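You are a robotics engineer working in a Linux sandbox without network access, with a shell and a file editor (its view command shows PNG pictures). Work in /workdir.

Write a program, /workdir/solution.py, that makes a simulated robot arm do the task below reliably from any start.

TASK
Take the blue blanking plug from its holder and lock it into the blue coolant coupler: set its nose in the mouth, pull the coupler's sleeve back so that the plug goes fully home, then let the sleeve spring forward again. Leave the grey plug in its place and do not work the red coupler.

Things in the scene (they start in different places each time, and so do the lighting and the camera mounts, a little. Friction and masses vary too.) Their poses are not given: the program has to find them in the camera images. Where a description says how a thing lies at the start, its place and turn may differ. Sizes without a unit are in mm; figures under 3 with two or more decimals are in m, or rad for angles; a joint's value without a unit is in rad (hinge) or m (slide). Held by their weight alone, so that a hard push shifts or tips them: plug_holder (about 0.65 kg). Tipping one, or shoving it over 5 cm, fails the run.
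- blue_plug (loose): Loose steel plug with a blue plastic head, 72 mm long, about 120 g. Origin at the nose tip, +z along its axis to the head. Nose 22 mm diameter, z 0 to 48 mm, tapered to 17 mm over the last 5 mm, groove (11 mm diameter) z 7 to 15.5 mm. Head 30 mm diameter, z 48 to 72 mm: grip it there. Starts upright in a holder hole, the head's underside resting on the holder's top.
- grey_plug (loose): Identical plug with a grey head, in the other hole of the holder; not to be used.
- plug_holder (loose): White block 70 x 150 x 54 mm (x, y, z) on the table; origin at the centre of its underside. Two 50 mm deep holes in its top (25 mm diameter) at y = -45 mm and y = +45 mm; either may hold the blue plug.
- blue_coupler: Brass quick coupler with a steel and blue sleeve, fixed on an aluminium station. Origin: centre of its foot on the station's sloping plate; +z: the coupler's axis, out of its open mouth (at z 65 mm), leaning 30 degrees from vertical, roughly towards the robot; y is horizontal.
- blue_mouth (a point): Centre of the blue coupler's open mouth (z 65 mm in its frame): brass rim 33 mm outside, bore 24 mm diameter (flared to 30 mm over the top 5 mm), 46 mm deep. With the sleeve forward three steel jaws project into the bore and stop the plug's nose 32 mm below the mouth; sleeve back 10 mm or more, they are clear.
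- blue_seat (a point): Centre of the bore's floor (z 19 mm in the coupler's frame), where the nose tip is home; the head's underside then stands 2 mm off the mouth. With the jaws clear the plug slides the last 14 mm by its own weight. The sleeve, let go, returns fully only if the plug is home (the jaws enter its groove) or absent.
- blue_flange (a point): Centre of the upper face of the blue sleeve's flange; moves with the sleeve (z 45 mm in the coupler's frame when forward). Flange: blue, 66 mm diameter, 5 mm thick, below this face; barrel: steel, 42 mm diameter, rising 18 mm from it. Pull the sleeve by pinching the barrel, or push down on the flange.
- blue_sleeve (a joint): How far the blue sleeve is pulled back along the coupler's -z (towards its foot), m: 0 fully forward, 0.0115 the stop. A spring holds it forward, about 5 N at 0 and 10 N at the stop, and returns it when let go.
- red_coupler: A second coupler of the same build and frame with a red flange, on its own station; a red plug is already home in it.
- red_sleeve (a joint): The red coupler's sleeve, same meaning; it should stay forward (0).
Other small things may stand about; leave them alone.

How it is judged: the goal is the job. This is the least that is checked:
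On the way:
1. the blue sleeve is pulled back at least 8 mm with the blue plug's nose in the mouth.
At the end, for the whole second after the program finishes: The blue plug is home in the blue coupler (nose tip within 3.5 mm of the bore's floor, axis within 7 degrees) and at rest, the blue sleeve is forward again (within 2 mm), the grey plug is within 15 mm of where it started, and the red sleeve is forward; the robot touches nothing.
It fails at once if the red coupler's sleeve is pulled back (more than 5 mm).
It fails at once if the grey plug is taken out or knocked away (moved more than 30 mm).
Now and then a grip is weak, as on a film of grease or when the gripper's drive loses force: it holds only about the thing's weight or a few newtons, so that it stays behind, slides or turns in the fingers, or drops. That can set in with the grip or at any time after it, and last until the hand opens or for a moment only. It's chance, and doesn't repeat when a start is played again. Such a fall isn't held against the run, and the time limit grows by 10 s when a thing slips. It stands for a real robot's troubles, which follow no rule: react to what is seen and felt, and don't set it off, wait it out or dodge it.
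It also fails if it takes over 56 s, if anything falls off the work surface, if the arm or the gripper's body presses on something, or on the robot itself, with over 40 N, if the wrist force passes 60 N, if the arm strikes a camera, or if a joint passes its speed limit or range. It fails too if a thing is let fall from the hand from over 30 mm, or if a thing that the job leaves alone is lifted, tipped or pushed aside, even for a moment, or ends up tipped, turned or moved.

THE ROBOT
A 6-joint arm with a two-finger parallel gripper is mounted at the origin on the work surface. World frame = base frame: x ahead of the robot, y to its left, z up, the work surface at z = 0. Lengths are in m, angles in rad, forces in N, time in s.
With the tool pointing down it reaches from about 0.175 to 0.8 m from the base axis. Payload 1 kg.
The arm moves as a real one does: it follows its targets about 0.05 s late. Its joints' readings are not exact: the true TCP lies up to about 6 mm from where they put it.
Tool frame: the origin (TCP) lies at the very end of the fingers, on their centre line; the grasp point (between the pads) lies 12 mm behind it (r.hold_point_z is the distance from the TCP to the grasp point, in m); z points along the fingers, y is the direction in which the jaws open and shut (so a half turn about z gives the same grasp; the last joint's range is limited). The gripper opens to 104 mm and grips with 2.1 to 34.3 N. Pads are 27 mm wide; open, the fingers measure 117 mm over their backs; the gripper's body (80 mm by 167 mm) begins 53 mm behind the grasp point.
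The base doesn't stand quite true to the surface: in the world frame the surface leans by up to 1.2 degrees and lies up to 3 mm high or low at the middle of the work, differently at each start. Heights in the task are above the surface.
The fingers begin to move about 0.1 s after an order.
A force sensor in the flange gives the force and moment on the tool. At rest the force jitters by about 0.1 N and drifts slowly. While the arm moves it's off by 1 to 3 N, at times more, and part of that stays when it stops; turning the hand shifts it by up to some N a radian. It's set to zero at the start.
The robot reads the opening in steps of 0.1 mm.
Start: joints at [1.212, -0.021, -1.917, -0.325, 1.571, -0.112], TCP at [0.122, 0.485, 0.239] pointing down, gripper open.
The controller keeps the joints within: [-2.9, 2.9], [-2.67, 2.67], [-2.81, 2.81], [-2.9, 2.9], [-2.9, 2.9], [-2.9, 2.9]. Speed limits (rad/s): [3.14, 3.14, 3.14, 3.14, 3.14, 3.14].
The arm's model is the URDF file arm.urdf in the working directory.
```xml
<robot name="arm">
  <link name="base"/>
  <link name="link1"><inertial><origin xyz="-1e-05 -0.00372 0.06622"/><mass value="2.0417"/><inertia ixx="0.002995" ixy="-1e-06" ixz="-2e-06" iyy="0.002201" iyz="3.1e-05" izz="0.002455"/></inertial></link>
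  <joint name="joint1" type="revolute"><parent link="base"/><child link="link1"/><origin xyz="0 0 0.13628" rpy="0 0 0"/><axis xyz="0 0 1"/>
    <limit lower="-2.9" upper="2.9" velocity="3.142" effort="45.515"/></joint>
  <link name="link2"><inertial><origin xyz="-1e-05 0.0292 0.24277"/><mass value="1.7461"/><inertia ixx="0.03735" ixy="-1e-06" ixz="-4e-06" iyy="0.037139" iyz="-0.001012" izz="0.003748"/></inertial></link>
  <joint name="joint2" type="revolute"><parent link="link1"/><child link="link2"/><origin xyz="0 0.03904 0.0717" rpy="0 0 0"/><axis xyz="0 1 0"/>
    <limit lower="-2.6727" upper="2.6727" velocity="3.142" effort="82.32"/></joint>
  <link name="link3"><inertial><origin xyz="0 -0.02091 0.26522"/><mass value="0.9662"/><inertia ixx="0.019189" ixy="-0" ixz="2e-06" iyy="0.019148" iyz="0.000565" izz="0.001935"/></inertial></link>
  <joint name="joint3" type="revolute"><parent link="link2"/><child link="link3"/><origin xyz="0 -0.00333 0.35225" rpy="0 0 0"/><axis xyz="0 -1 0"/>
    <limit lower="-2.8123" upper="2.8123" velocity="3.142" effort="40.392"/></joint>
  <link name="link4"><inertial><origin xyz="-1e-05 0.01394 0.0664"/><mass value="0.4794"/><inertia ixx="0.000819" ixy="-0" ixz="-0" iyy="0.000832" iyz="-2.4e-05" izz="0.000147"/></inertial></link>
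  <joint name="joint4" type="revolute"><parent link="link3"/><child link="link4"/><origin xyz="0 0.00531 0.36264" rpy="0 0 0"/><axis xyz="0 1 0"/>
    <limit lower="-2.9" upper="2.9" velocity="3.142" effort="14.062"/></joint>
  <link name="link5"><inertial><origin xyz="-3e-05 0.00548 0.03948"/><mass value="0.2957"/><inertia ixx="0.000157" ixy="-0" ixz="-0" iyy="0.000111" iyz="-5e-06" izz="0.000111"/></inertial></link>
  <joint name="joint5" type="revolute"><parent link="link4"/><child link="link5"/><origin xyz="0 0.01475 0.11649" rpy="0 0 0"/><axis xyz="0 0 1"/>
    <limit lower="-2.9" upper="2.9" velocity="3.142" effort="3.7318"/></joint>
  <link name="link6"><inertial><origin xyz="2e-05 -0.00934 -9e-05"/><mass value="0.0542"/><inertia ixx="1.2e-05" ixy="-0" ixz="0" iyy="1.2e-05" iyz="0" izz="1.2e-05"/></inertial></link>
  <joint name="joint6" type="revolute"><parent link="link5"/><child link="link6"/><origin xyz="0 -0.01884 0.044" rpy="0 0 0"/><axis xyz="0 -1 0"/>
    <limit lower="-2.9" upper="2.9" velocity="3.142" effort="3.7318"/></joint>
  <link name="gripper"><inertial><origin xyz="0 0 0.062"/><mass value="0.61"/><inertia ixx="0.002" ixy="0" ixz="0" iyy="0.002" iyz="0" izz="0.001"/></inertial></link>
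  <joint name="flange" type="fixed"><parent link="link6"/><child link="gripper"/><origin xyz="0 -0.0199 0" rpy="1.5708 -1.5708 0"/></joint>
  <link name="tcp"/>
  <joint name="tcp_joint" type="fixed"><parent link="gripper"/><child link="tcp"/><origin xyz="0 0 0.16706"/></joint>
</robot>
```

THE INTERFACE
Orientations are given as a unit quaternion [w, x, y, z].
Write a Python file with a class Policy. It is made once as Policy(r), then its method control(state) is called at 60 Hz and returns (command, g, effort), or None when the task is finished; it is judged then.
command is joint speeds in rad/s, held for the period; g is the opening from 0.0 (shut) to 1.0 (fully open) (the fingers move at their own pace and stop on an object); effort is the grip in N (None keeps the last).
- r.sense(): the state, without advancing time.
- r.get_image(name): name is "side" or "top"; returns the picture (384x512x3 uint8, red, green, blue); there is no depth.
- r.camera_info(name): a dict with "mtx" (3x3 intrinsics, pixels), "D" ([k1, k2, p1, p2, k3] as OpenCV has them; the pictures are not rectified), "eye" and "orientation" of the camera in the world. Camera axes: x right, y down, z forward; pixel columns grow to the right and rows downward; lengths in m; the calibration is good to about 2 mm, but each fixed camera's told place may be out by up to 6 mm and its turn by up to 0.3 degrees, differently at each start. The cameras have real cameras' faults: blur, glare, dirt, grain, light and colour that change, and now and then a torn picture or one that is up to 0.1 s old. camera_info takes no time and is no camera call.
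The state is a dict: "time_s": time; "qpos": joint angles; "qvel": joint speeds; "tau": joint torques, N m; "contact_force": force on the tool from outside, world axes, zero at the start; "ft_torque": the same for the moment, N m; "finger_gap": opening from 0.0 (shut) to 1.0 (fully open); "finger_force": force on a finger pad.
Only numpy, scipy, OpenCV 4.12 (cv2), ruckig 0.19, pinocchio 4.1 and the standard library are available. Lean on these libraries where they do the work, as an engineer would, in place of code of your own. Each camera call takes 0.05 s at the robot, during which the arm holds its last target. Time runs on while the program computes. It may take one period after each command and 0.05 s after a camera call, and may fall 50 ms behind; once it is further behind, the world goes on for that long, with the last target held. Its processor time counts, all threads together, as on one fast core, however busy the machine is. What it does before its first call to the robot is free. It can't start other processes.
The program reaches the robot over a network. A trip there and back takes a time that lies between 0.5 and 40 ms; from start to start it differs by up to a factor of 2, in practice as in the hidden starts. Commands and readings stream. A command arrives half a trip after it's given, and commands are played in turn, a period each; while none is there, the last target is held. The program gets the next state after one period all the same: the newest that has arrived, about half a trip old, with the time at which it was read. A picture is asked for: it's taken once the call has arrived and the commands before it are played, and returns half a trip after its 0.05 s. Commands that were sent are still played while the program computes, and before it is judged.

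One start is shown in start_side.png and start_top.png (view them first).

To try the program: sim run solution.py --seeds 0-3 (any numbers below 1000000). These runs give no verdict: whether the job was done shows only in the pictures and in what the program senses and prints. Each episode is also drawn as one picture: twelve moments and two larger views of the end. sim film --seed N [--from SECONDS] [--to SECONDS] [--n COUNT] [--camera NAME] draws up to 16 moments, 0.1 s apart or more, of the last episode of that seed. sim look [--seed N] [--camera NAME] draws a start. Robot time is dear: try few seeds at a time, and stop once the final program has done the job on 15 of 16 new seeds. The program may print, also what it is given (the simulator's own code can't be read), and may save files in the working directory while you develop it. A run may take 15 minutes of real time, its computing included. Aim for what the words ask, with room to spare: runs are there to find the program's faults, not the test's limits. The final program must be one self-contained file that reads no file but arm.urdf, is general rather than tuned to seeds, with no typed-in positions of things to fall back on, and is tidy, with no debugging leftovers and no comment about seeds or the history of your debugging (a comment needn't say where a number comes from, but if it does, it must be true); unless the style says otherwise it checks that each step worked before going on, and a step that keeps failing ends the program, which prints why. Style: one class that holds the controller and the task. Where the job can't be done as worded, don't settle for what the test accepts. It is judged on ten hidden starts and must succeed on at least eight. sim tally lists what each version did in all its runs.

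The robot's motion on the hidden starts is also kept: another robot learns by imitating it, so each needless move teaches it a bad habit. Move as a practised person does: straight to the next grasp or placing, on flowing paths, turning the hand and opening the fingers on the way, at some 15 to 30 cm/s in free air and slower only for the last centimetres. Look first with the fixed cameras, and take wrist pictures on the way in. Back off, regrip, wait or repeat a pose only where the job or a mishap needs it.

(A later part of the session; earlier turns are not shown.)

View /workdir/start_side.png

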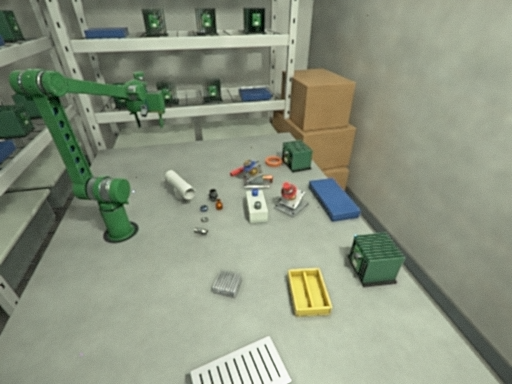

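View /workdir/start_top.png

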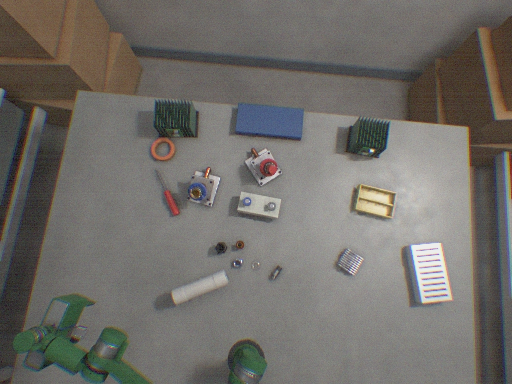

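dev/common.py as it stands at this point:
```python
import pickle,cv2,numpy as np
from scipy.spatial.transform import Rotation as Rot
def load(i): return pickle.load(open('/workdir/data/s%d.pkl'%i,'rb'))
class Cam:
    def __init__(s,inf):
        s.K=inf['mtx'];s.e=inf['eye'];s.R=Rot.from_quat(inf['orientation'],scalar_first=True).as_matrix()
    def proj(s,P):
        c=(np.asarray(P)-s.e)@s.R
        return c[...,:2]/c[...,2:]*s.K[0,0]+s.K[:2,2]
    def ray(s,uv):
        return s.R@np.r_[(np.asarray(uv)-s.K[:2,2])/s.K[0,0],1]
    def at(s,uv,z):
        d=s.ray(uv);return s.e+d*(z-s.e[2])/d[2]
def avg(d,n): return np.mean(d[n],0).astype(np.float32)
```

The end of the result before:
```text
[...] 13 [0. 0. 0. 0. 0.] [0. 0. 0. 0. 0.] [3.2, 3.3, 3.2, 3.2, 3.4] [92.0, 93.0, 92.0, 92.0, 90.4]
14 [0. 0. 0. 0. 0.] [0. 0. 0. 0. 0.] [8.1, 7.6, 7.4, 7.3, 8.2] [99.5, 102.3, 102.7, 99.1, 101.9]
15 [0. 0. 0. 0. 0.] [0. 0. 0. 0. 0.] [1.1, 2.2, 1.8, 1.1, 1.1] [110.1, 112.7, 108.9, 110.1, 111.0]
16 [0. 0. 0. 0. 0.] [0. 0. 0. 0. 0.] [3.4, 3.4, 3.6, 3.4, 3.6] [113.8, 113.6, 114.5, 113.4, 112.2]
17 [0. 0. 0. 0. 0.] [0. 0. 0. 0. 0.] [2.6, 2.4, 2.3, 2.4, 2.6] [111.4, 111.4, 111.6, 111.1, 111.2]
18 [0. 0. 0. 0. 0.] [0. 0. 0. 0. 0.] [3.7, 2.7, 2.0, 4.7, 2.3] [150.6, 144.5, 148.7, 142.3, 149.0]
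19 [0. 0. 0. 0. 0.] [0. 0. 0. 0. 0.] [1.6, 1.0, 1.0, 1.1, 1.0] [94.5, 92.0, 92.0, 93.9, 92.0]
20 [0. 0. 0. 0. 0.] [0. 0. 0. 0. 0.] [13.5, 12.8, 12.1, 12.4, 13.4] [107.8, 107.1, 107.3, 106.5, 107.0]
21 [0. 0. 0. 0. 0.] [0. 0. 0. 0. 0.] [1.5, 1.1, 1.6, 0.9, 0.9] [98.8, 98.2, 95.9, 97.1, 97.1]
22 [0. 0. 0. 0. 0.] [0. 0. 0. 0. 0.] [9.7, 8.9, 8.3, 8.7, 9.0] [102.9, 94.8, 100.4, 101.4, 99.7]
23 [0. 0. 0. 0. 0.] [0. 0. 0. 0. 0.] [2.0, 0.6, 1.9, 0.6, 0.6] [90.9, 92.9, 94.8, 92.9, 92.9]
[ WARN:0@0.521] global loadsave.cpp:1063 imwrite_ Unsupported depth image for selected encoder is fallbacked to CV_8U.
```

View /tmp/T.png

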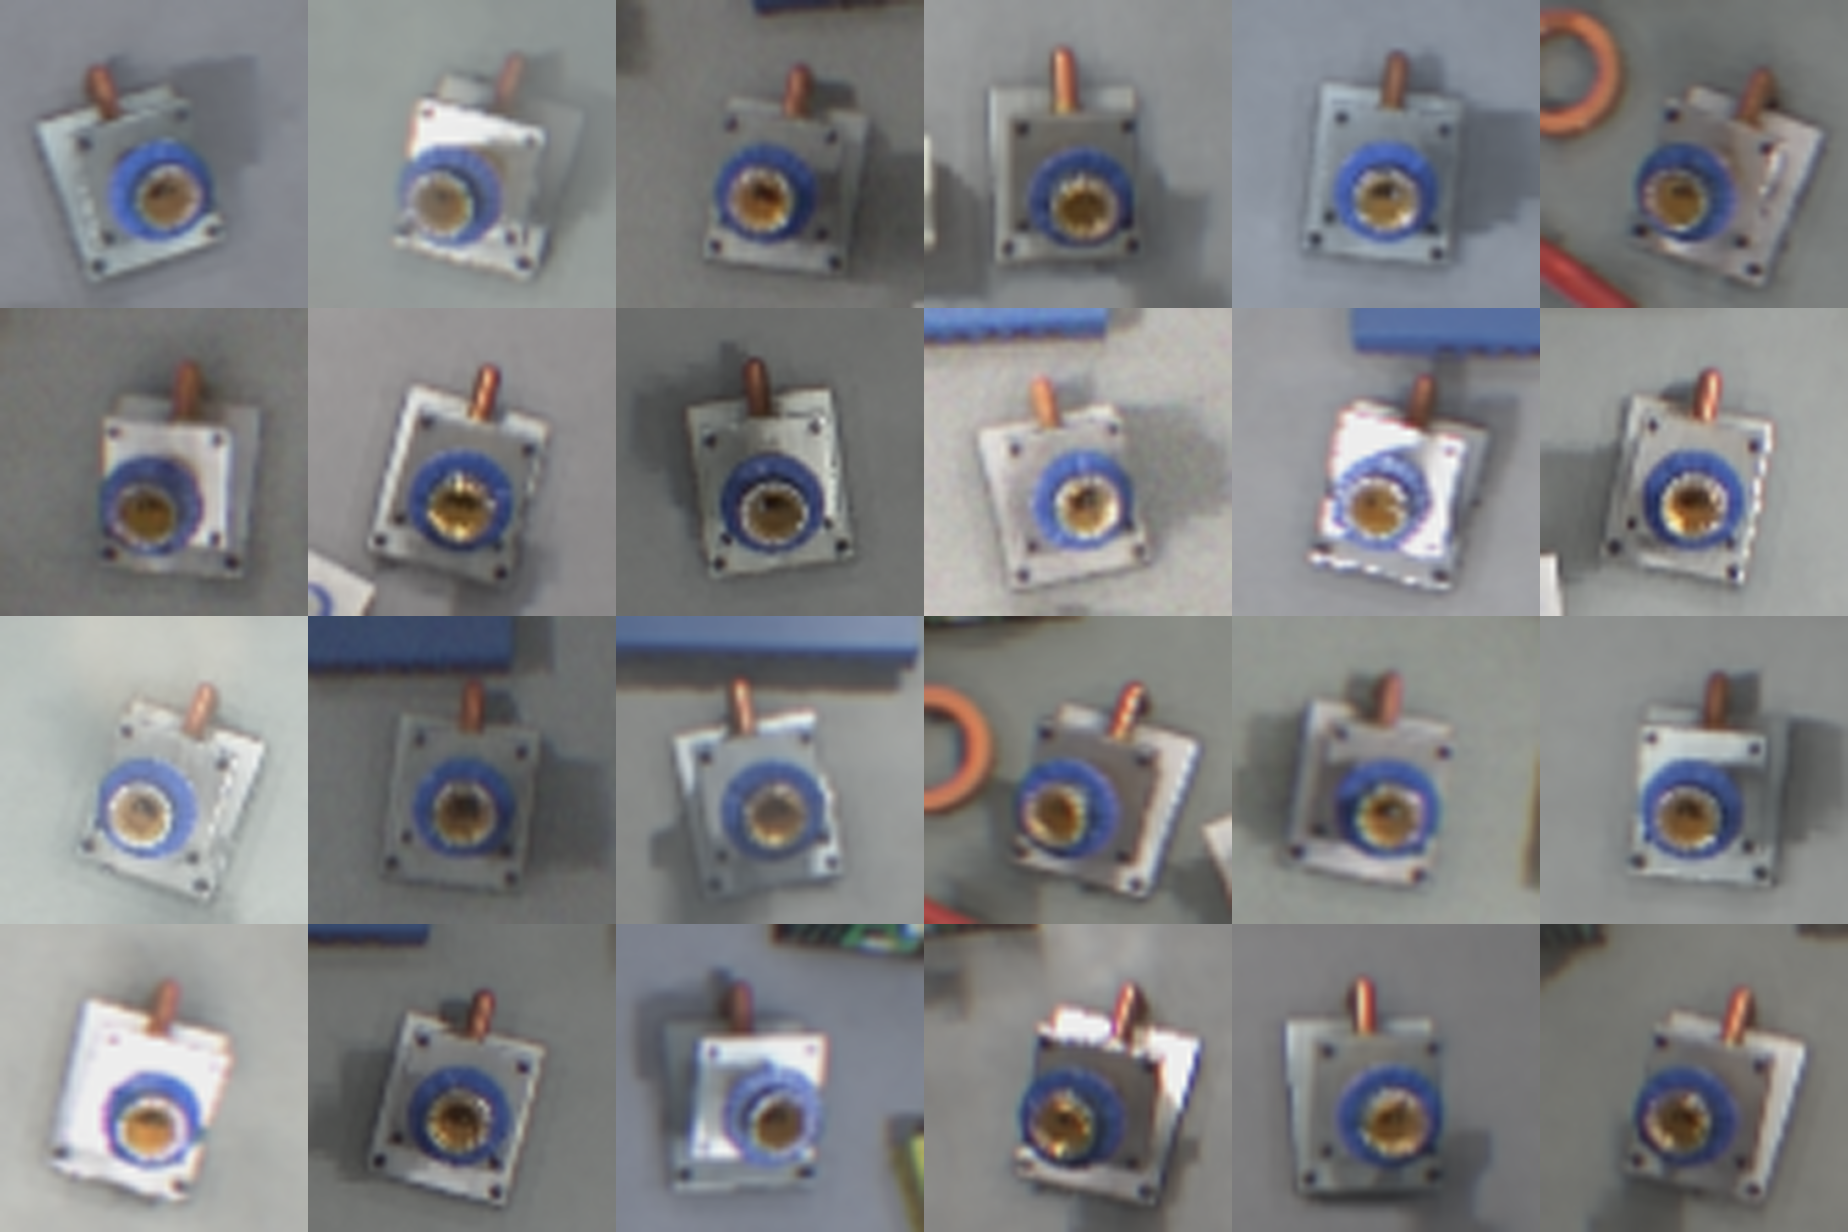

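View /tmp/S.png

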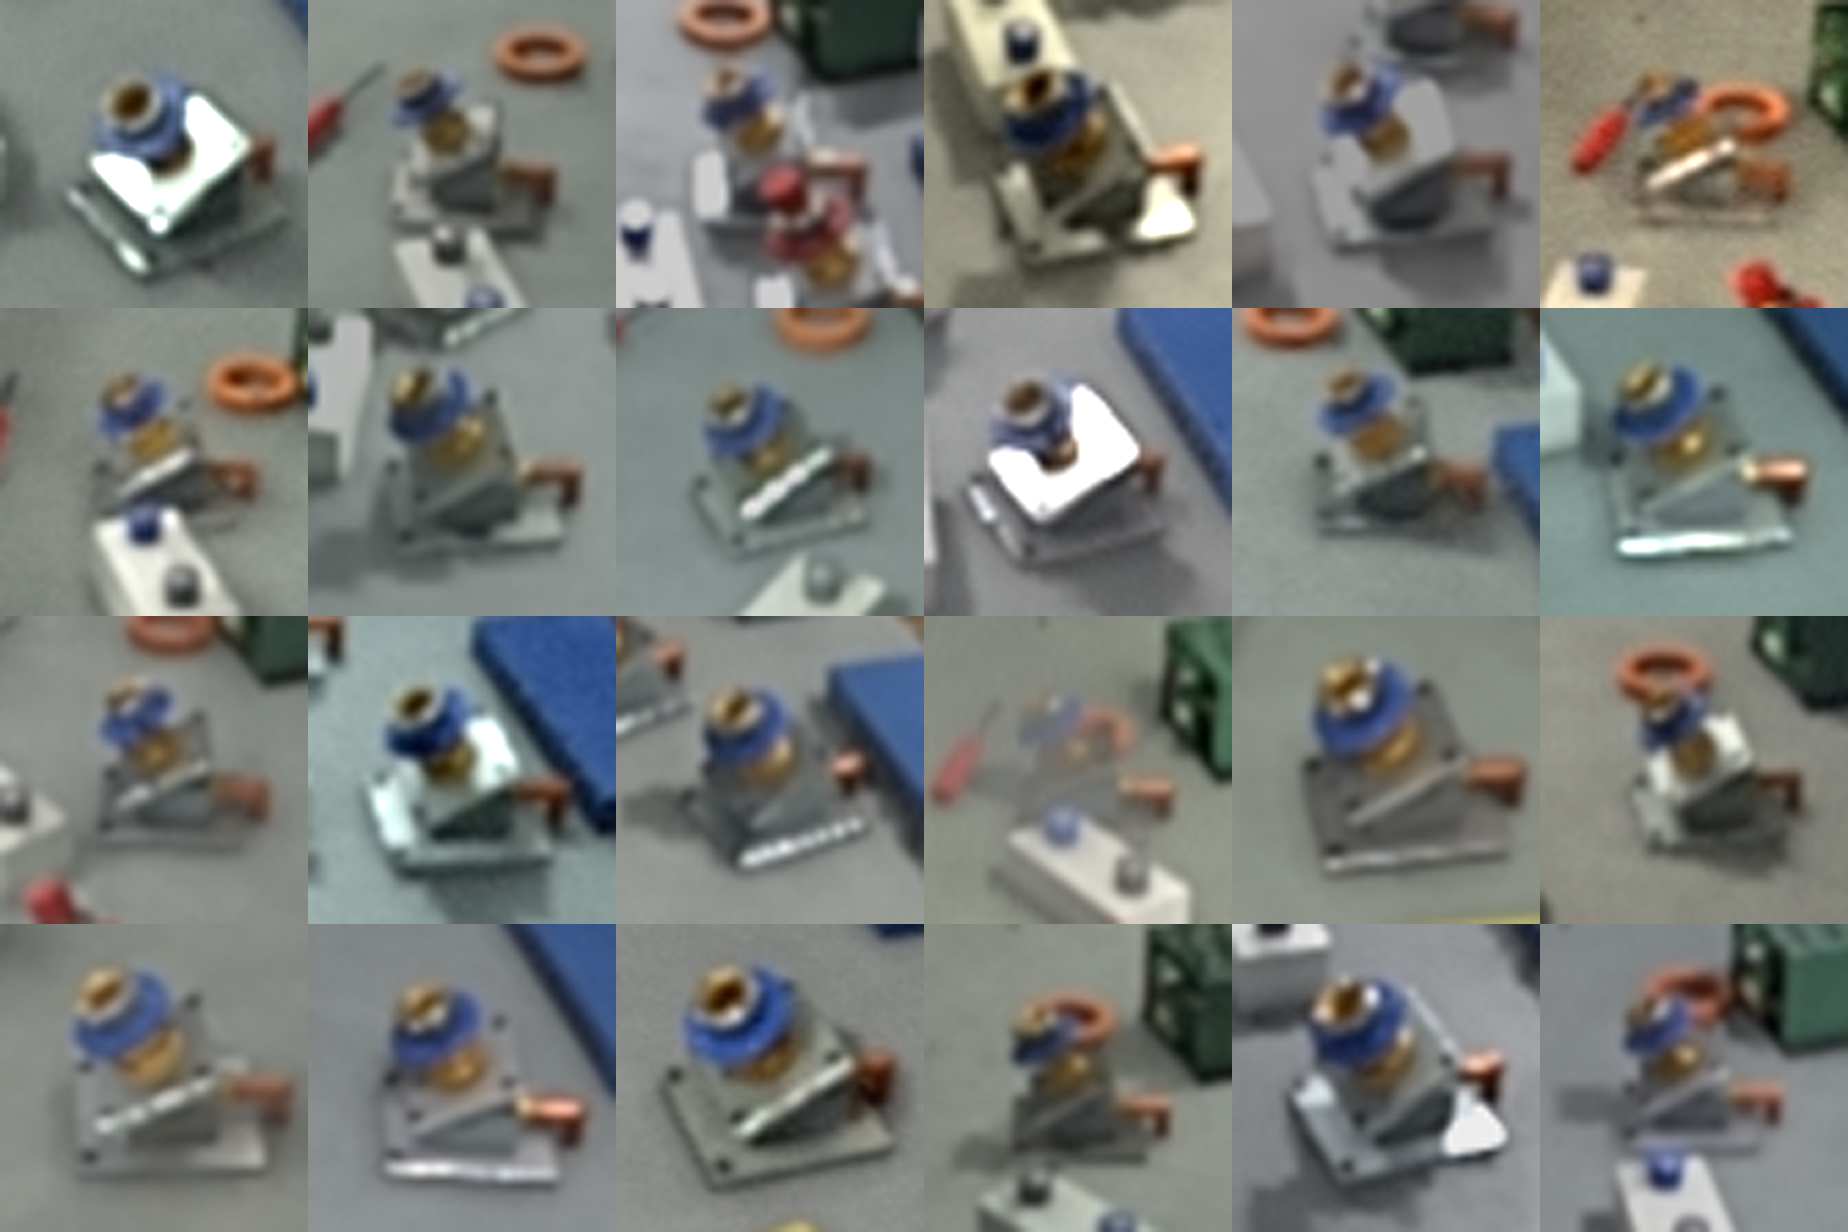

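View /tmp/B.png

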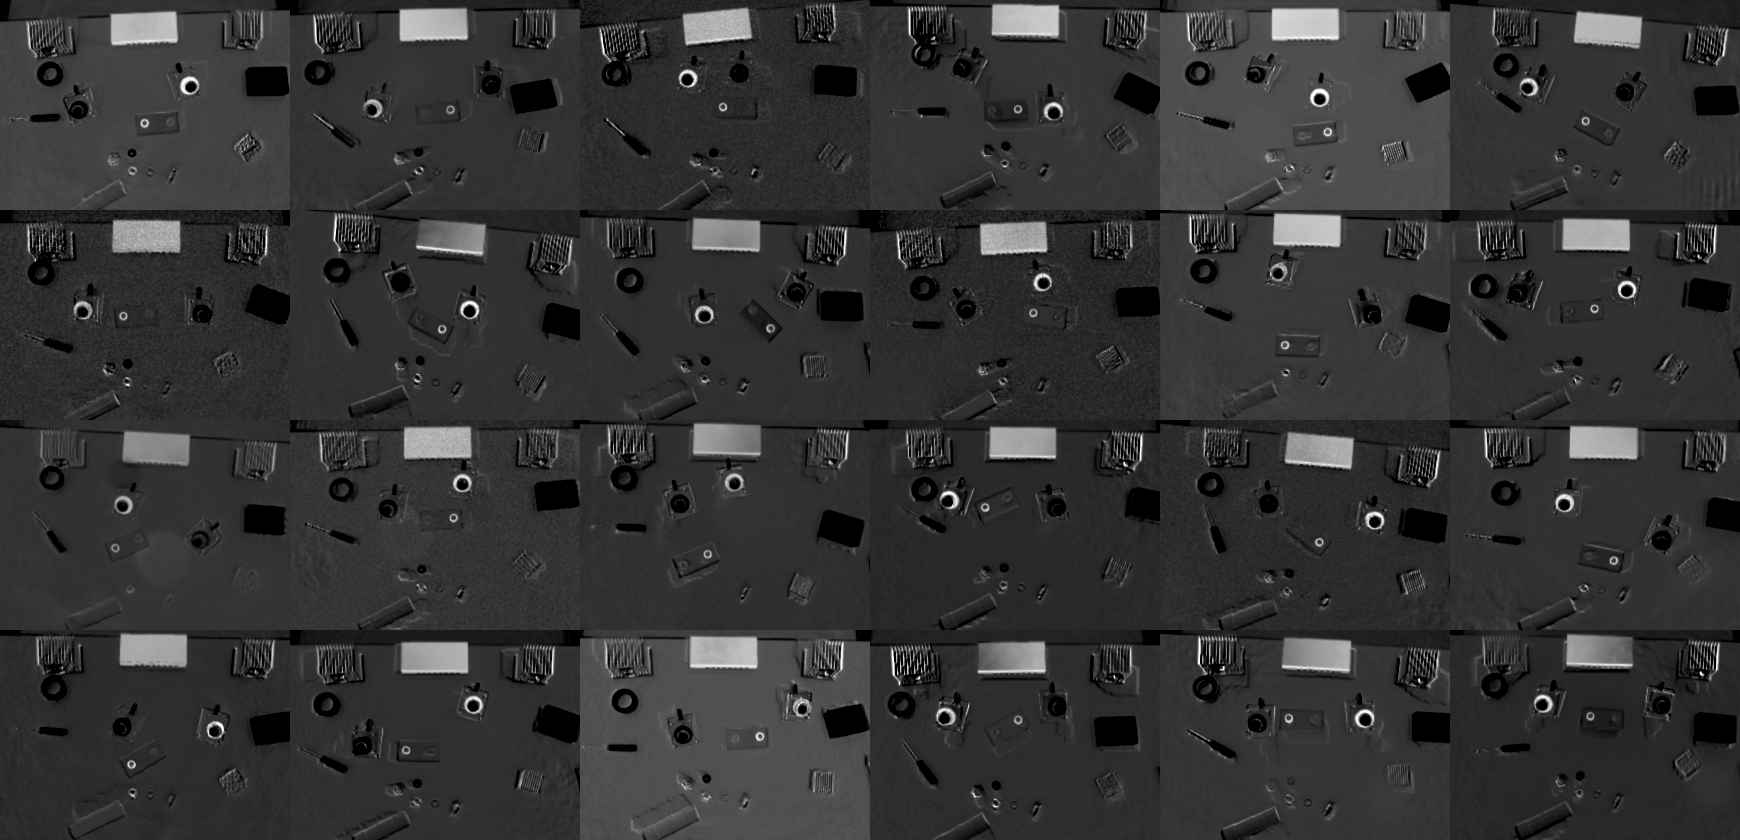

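```bash
cd /workdir; cat > dev/b.py <<'E'
import sys;sys.path.insert(0,'/workdir/dev')
from common import *
from scipy.optimize import minimize
from scipy.ndimage import map_coordinates
# chromatic aberration
for n in('top','side'):
  out=[]
  for i in range(0,24,2):
    a=avg(load(i),n);g=a[...,1];g=g-cv2.GaussianBlur(g,(0,0),2);r=[]
    for ch in(0,2):
        x=a[...,ch];x=x-cv2.GaussianBlur(x,(0,0),2)
        _,W=cv2.findTransformECC(g,x,np.eye(2,3,dtype=np.float32),cv2.MOTION_AFFINE,(3,50,1e-6),None,3)
        r+=[(W[0,0]-1)*1e3,(W[1,1]-1)*1e3,*(W@[255.5,191.5,1]-[255.5,191.5])]
    out.append(r)
  print(n);print(np.round(out,2))
E
python dev/b.py
```

```text
top
[[ 5.81  5.93  0.   -0.01 -7.24 -6.85  0.01 -0.01]
 [ 5.62  5.47  0.02  0.01 -6.86 -6.21 -0.03 -0.01]
 [ 5.81  5.88  0.02 -0.02 -7.24 -6.99 -0.    0.01]
 [ 5.52  5.25 -0.    0.03 -6.75 -6.01  0.02 -0.07]
 [ 5.89  5.99 -0.01  0.   -7.33 -6.39  0.02 -0.  ]
 [ 5.97  6.17  0.01 -0.   -7.21 -6.69 -0.   -0.02]
 [ 5.82  6.   -0.02  0.01 -7.27 -6.98  0.02  0.  ]
 [ 5.85  5.18 -0.01  0.02 -7.21 -7.18  0.03 -0.04]
 [ 5.68  5.35 -0.04  0.03 -7.22 -6.19  0.03 -0.02]
 [ 5.83  6.1  -0.02  0.01 -7.2  -6.51  0.04 -0.  ]
 [ 5.84  6.09  0.   -0.   -7.34 -6.46  0.02  0.01]
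 [ 5.96  5.44  0.    0.01 -6.92 -7.11 -0.   -0.02]]
side
[[-0.26 -0.17 -0.    0.01 -0.14 -0.22  0.   -0.01]
 [-0.31 -0.19  0.    0.02 -0.04 -0.16  0.01 -0.01]
 [-0.27 -0.14  0.    0.01 -0.14 -0.27 -0.   -0.02]
 [-0.15 -0.08  0.01 -0.01 -0.23 -0.25 -0.02 -0.  ]
 [-0.13 -0.18  0.01  0.   -0.17 -0.24 -0.02 -0.02]
 [-0.18 -0.12  0.01  0.01 -0.17 -0.21 -0.01 -0.01]
 [-0.12 -0.21  0.   -0.   -0.15 -0.24 -0.01 -0.  ]
 [-0.08 -0.15  0.02 -0.02 -0.32 -0.26 -0.01 -0.01]
 [-0.16 -0.13  0.01  0.01 -0.22 -0.22 -0.01 -0.01]
 [-0.17 -0.18 -0.    0.   -0.08 -0.25 -0.01 -0.01]
 [-0.19 -0.15 -0.    0.01 -0.11 -0.23 -0.01 -0.02]
 [-0.32 -0.17 -0.    0.01 -0.15 -0.25  0.01 -0.02]]
```

```bash
cd /workdir; cat > dev/c.py <<'E'
import sys;sys.path.insert(0,'/workdir/dev')
from common import *
from scipy.optimize import minimize
from scipy.ndimage import map_coordinates
def prep(d,n):
    a=np.mean(d[n],0).astype(np.float32)
    if n=='top':
        for ch,s in((0,1.006),(2,0.993)):
            W=np.array([[s,0,255.5*(1-s)],[0,s,191.5*(1-s)]])
            a[...,ch]=cv2.warpAffine(a[...,ch],W,(512,384),flags=cv2.INTER_CUBIC|cv2.WARP_INVERSE_MAP,borderMode=cv2.BORDER_REPLICATE)
    a/=np.median(a[110:300,130:380].reshape(-1,3),0)
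    return dict(blue=a[...,2]-(a[...,0]+a[...,1])/2,red=a[...,0]-a[...,2],lum=a.mean(2),a=a,cam=Cam(d['info'][n]))
def samp(V,k,P):
    uv=V['cam'].proj(P);return map_coordinates(V[k],[uv[...,1],uv[...,0]],order=1,mode='nearest')
th=np.linspace(0,2*np.pi,32,endpoint=False);C=np.c_[np.cos(th),np.sin(th),0*th]
def frame(y): return Rot.from_euler('ZY',[y,-np.pi/6]).as_matrix()
def circ(r,z): return C*r+[0,0,z]
def flange(V,p,y):
    R=frame(y)
    return (samp(V,'blue',p+circ(.030,-.002)@R.T)-samp(V,'blue',p+circ(.036,-.002)@R.T)).mean()
def mouth(V,p,y):
    R=frame(y)
    return (samp(V,'blue',p+circ(.023,.018)@R.T)-samp(V,'blue',p+circ(.013,.02)@R.T)).mean()
def pipe(V,p,y,g):
    R=Rot.from_euler('z',y).as_matrix();u=np.linspace(g[0]-.012,g[0]+.012,7)
    f=lambda v:samp(V,'red',p+np.c_[u,0*u+v,0*u+g[1]]@R.T).mean()
    return f(0)*.5+(f(.003)+f(-.003))*.25-(f(.01)+f(-.01))/2
def bolt(V,p,y,b):
    R=Rot.from_euler('z',y).as_matrix();s=0
    for sg in(1,-1):
        c=p+R@[b[0],sg*b[1],b[2]]
        l=samp(V,'lum',np.vstack([c,c+C[::4]*.007]))
        s+=1-l[0]/l[1:].mean()
    return s/2
if __name__=='__main__':
  D=[load(i) for i in range(24)];T=[prep(d,'top') for d in D];S=[prep(d,'side') for d in D]
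  H=0.095;P=[]
  for i,V in enumerate(T):
    xs,ys=np.meshgrid(np.arange(.3,.7,.004),np.arange(-.35,.35,.004));G=np.stack([xs,ys,0*xs+H],-1)
    sc=sum(samp(V,'blue',G+c*.027)-samp(V,'blue',G+c*.04).clip(0)-samp(V,'blue',G+c*.005).clip(0) for c in C[::2]);p=G.reshape(-1,3)[sc.argmax()]
    Y=np.arange(-1,1,.03);y=Y[np.argmax([pipe(V,p,y,(.09,-.05)) for y in Y])]
    r=minimize(lambda x:-flange(V,np.r_[x[:2]/1e3,H],x[2]/50)-pipe(V,np.r_[x[:2]/1e3,H],x[2]/50,(.09,-.05)),np.r_[p[:2]*1e3,y*50],method='Nelder-Mead',options=dict(initial_simplex=np.r_[p[:2]*1e3,y*50]+np.vstack([np.zeros(3),2*np.eye(3)])))
    p=np.r_[r.x[:2]/1e3,H];y=r.x[2]/50
    uv=V['cam'].proj(p);Z=np.arange(.06,.13,.0005)
    s=[flange(S[i],V['cam'].at(uv,z),y) for z in Z];z=Z[np.argmax(s)]
    P.append((p,y));print(i,p.round(4),round(np.degrees(y),1),'az',round(np.degrees(np.arctan2(p[1],p[0])),1),'z',round(z,4),round(max(s),2),round(flange(V,p,y),2),round(pipe(V,p,y,(.09,-.05)),2))
  pickle.dump(P,open('/tmp/P.pkl','wb'))
  # mean rectified views
  rows=[]
  for k,dz in enumerate((-.02,-.04,-.06,-.085)):
    us,vs=np.meshgrid(np.arange(.13,-.07,-.0005),np.arange(.08,-.08,-.0005),indexing='ij');acc=0
    for V,(p,y) in zip(T,P):
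        uv=V['cam'].proj(p+np.stack([us,vs,0*us+dz],-1)@Rot.from_euler('z',y).as_matrix().T).astype(np.float32)
        acc=acc+cv2.remap(V['a'],uv,None,cv2.INTER_CUBIC)
    rows.append(acc/24*130)
  us,zs=np.meshgrid(np.arange(-.08,.14,.0005),np.arange(.05,-.11,-.0005));acc=0
  for V,(p,y) in zip(S,P):
        uv=V['cam'].proj(p+np.stack([us,0*us,zs],-1)@Rot.from_euler('z',y).as_matrix().T).astype(np.float32)
        acc=acc+cv2.remap(V['a'],uv,None,cv2.INTER_CUBIC)
  im=np.hstack(rows+[np.pad(acc/24*130,((0,80),(0,0),(0,0)))]);cv2.imwrite('/tmp/m.png',im[...,::-1].clip(0,255).astype(np.uint8))
E
python dev/c.py
```

View /tmp/m.png

```text
0 [ 0.6122 -0.1447  0.095 ] 18.3 az -13.3 z 0.088 0.03 0.34 0.39
1 [0.5455 0.2165 0.095 ] -18.1 az 21.6 z 0.101 0.05 0.26 0.19
2 [0.6654 0.127  0.095 ] -14.9 az 10.8 z 0.101 0.06 0.3 0.45
3 [ 0.5095 -0.1073  0.095 ] 4.8 az -11.9 z 0.0895 0.09 0.23 0.55
4 [ 0.566  -0.0468  0.095 ] -6.6 az -4.7 z 0.097 0.08 0.32 0.37
5 [0.595  0.2619 0.095 ] -18.2 az 23.8 z 0.091 0.07 0.29 0.33
6 [0.5699 0.2163 0.095 ] -6.4 az 20.8 z 0.0985 0.06 0.29 0.34
7 [ 0.5766 -0.0941  0.095 ] -8.0 az -9.3 z 0.0985 0.08 0.28 0.54
8 [0.55   0.0668 0.095 ] 10.1 az 6.9 z 0.0885 0.1 0.29 0.34
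9 [ 0.676  -0.0945  0.095 ] 11.6 az -8.0 z 0.095 0.02 0.27 0.37
10 [0.684  0.0979 0.095 ] -13.9 az 8.1 z 0.1035 0.09 0.26 0.35
11 [ 0.6394 -0.1054  0.095 ] -11.5 az -9.4 z 0.101 0.12 0.31 0.48
12 [0.612  0.1059 0.095 ] -17.8 az 9.8 z 0.093 0.07 0.21 0.24
13 [ 0.6977 -0.0846  0.095 ] -7.6 az -6.9 z 0.0955 0.08 0.28 0.4
14 [ 0.6822 -0.0214  0.095 ] 12.6 az -1.8 z 0.09 0.08 0.23 0.51
15 [0.6228 0.2656 0.095 ] -19.2 az 23.1 z 0.087 0.04 0.29 0.54
16 [ 0.6001 -0.2255  0.095 ] -4.6 az -20.6 z 0.0995 0.12 0.32 0.46
17 [0.6121 0.1394 0.095 ] -5.3 az 12.8 z 0.0955 0.06 0.28 0.3
18 [ 0.5496 -0.2199  0.095 ] -12.9 az -21.8 z 0.1005 0.13 0.34 0.33
19 [ 0.6689 -0.1324  0.095 ] -14.3 az -11.2 z 0.092 0.12 0.28 0.5
20 [ 0.6399 -0.2842  0.095 ] 3.3 az -23.9 z 0.1025 0.2 0.28 0.31
21 [0.6352 0.2415 0.095 ] -16.6 az 20.8 z 0.0865 0.09 0.25 0.64
22 [ 0.6162 -0.1824  0.095 ] 7.7 az -16.5 z 0.1 0.1 0.31 0.61
23 [0.6419 0.1965 0.095 ] -16.7 az 17.0 z 0.0975 0.08 0.28 0.68
```

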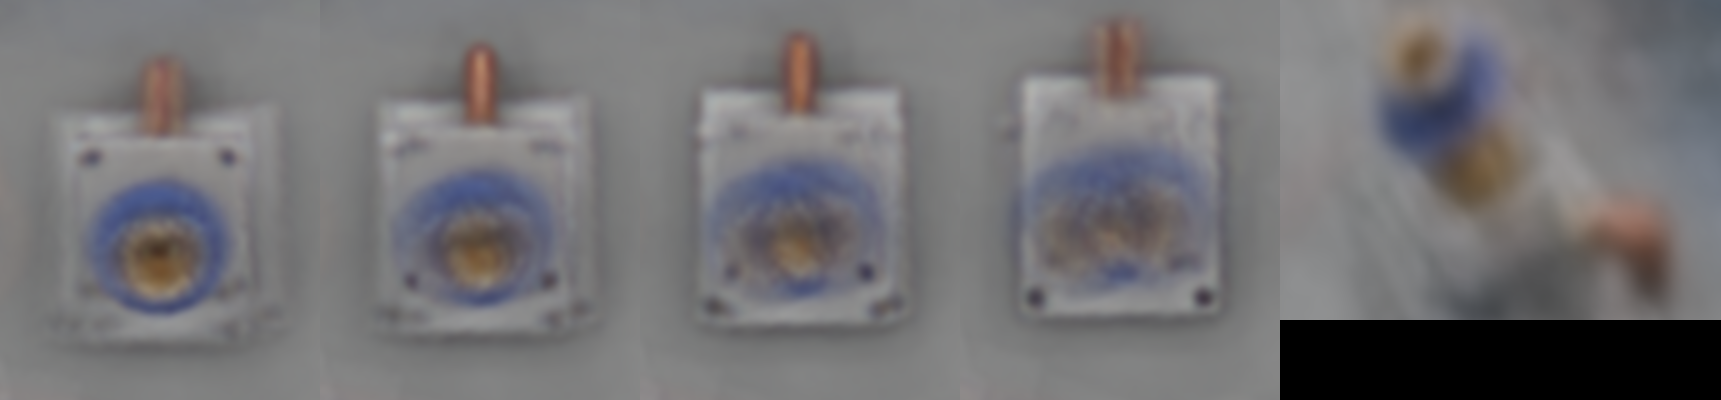

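```bash
cd /workdir; cat > dev/d.py <<'E'
import sys;sys.path.insert(0,'/workdir/dev')
from c import *
D=[load(i) for i in range(24)];T=[prep(d,'top') for d in D];S=[prep(d,'side') for d in D]
P=pickle.load(open('/tmp/P.pkl','rb'));H=.095
B=np.array([[.051,.034,-.02],[-.008,.034,-.055],[-.018,.042,-.085]]);g=np.array([.09,-.05])
def nm(f,x,s):
    return minimize(lambda z:-f(x+z*s),0*x,method='Nelder-Mead',options=dict(initial_simplex=np.vstack([0*x,np.eye(len(x))]),xatol=.02,fatol=1e-4)).x*s+x
for it in range(3):
    for k in range(3): B[k]=nm(lambda b:sum(bolt(V,p,y,b) for V,(p,y) in zip(T,P)),B[k],.002)
    g=nm(lambda g:sum(pipe(V,p,y,g) for V,(p,y) in zip(T,P)),g,.003)
    print(B.round(4),g.round(4))
    Q=[]
    for V,(p,y) in zip(T,P):
        x=nm(lambda x:flange(V,np.r_[x[:2],H],x[2])*2+pipe(V,np.r_[x[:2],H],x[2],g)+sum(bolt(V,np.r_[x[:2],H],x[2],b) for b in B)*.5,np.r_[p[:2],y],np.array([.001,.001,.02]))
        Q.append((np.r_[x[:2],H],x[2]))
    P=Q
E=[]
for i,(V,(p,y)) in enumerate(zip(T,P)):
    s=np.array([.001,.001]);f=nm(lambda x:flange(V,np.r_[x,H],y),p[:2],s)-p[:2];m=nm(lambda x:mouth(V,np.r_[x,H],y),p[:2],s)-p[:2]
    xb=nm(lambda x:sum(bolt(V,np.r_[x[:2],H],x[2],b) for b in B),np.r_[p[:2],y],np.array([.001,.001,.02]))-np.r_[p[:2],y]
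    yp=nm(lambda x:pipe(V,p+np.r_[f,0],x[0],g),np.array([y]),.02)[0]-y
    E.append(np.r_[f*1e3,m*1e3,xb[:2]*1e3,np.degrees(xb[2]),np.degrees(yp)]);print(i,E[-1].round(1),round(np.degrees(y),1))
print(np.mean(E,0).round(2),np.std(E,0).round(2))
E
python dev/d.py
cat > dev/k.py <<'E'
import pinocchio as pin,numpy as np
m=pin.buildModelFromUrdf('/workdir/arm.urdf');d=m.createData()
q=np.array([1.212,-0.021,-1.917,-0.325,1.571,-0.112]);pin.framesForwardKinematics(m,d,q);print(d.oMf[m.getFrameId('tcp')])
print(pin.computeFrameJacobian(m,d,q,m.getFrameId('tcp'),pin.LOCAL_WORLD_ALIGNED).round(3))
E
python dev/k.py
```

```text
[[ 0.0483  0.0337 -0.0094]
 [-0.0093  0.0344 -0.0483]
 [-0.0195  0.0419 -0.0814]] [ 0.09 -0.05]
[[ 0.0485  0.0338 -0.0099]
 [-0.0095  0.0343 -0.0475]
 [-0.0197  0.0419 -0.0803]] [ 0.0921 -0.0543]
[[ 0.0489  0.034  -0.0115]
 [-0.0095  0.0343 -0.0475]
 [-0.0199  0.042  -0.0797]] [ 0.0928 -0.0574]
0 [ 0.5 -0.5  2.3  1.  -0.1 -0.  -0.2  0.9] 16.4
1 [-1.1  0.1  1.1 -0.8  0.6 -0.8 -0.4  0.3] -17.4
2 [ 0.3  0.3  1.8 -0.1  0.4 -0.8 -1.   0.4] -14.3
3 [-0.3 -0.8  1.  -0.4  0.1 -0.2 -1.4  0.8] 3.4
4 [ 0.4 -0.   2.2 -0.3 -0.1 -0.  -0.2  0.7] -7.3
5 [ 0.4  0.6  2.6 -0.2 -1.  -0.1  1.1 -1.3] -15.7
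6 [-0.4 -0.3  1.1  0.3 -0.1  0.2  0.7 -0.6] -5.2
7 [ 0.4 -0.2  1.9  0.3 -0.3 -0.  -1.   0.2] -8.4
8 [ 0.5 -0.4  1.9  0.1 -0.   1.  -0.   0.4] 9.7
9 [ 0.3  0.5  2.2  2.1 -0.4 -0.1 -0.5  0.3] 10.4
10 [-0.3  0.5  1.2 -0.9  0.7 -0.6 -0.4 -0.2] -12.8
11 [-0.3 -0.3  1.7 -1.   0.3 -0.2  0.3 -0.3] -11.4
12 [-0.5  0.5  0.7 -0.5  0.7 -0.5  0.5 -0.1] -17.0
13 [-0.4  0.   1.7  0.5  0.3 -0.1  0.   0.2] -7.9
14 [-0.8 -0.1  1.2  0.3 -0.   0.   0.1 -0.4] 12.5
15 [ 0.7  0.2  2.7 -1.5  0.2  0.5  0.5 -1.1] -16.8
16 [ 0.1 -0.   2.2  0.2  0.   0.   0.2 -0.4] -4.9
17 [-0.3 -0.3  1.9 -0.7 -0.  -0.  -0.   0.8] -5.4
18 [-0.8 -0.4  1.8 -0.9  0.7 -0.  -0.6  0.3] -14.0
19 [-0.5 -0.6  1.9 -0.9  0.2  1.   0.6  0.3] -14.7
20 [-0.5  0.   1.3 -0.7  0.8 -0.4  0.1  0.3] 1.8
21 [ 0.9  0.6  2.6 -0.5 -0.8 -0.2  1.  -0.8] -14.9
22 [ 1.4 -0.   2.4  1.8 -0.2 -0.1 -0.3  0.6] 6.3
23 [ 0.6  1.4  2.2  0.7  0.9  0.5  1.5 -1.3] -14.5
[ 0.02  0.03  1.82 -0.09  0.12 -0.04  0.02 -0.  ] [0.61 0.47 0.54 0.85 0.46 0.44 0.68 0.65]
  R =
    0.244302     0.969699 -0.000265785
    0.969699    -0.244302 -0.000118287
-0.000179634 -0.000228833           -1
  p = 0.122151 0.484653 0.238456

[[-0.485  0.011  0.113 -0.072 -0.193  0.   ]
 [ 0.122  0.029  0.301 -0.193  0.072  0.   ]
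 [ 0.    -0.497  0.504 -0.16   0.    -0.   ]
 [ 0.    -0.936  0.936 -0.936  0.351 -0.   ]
 [ 0.     0.351 -0.351  0.351  0.936 -0.   ]
 [ 1.     0.    -0.     0.    -0.    -1.   ]]
```

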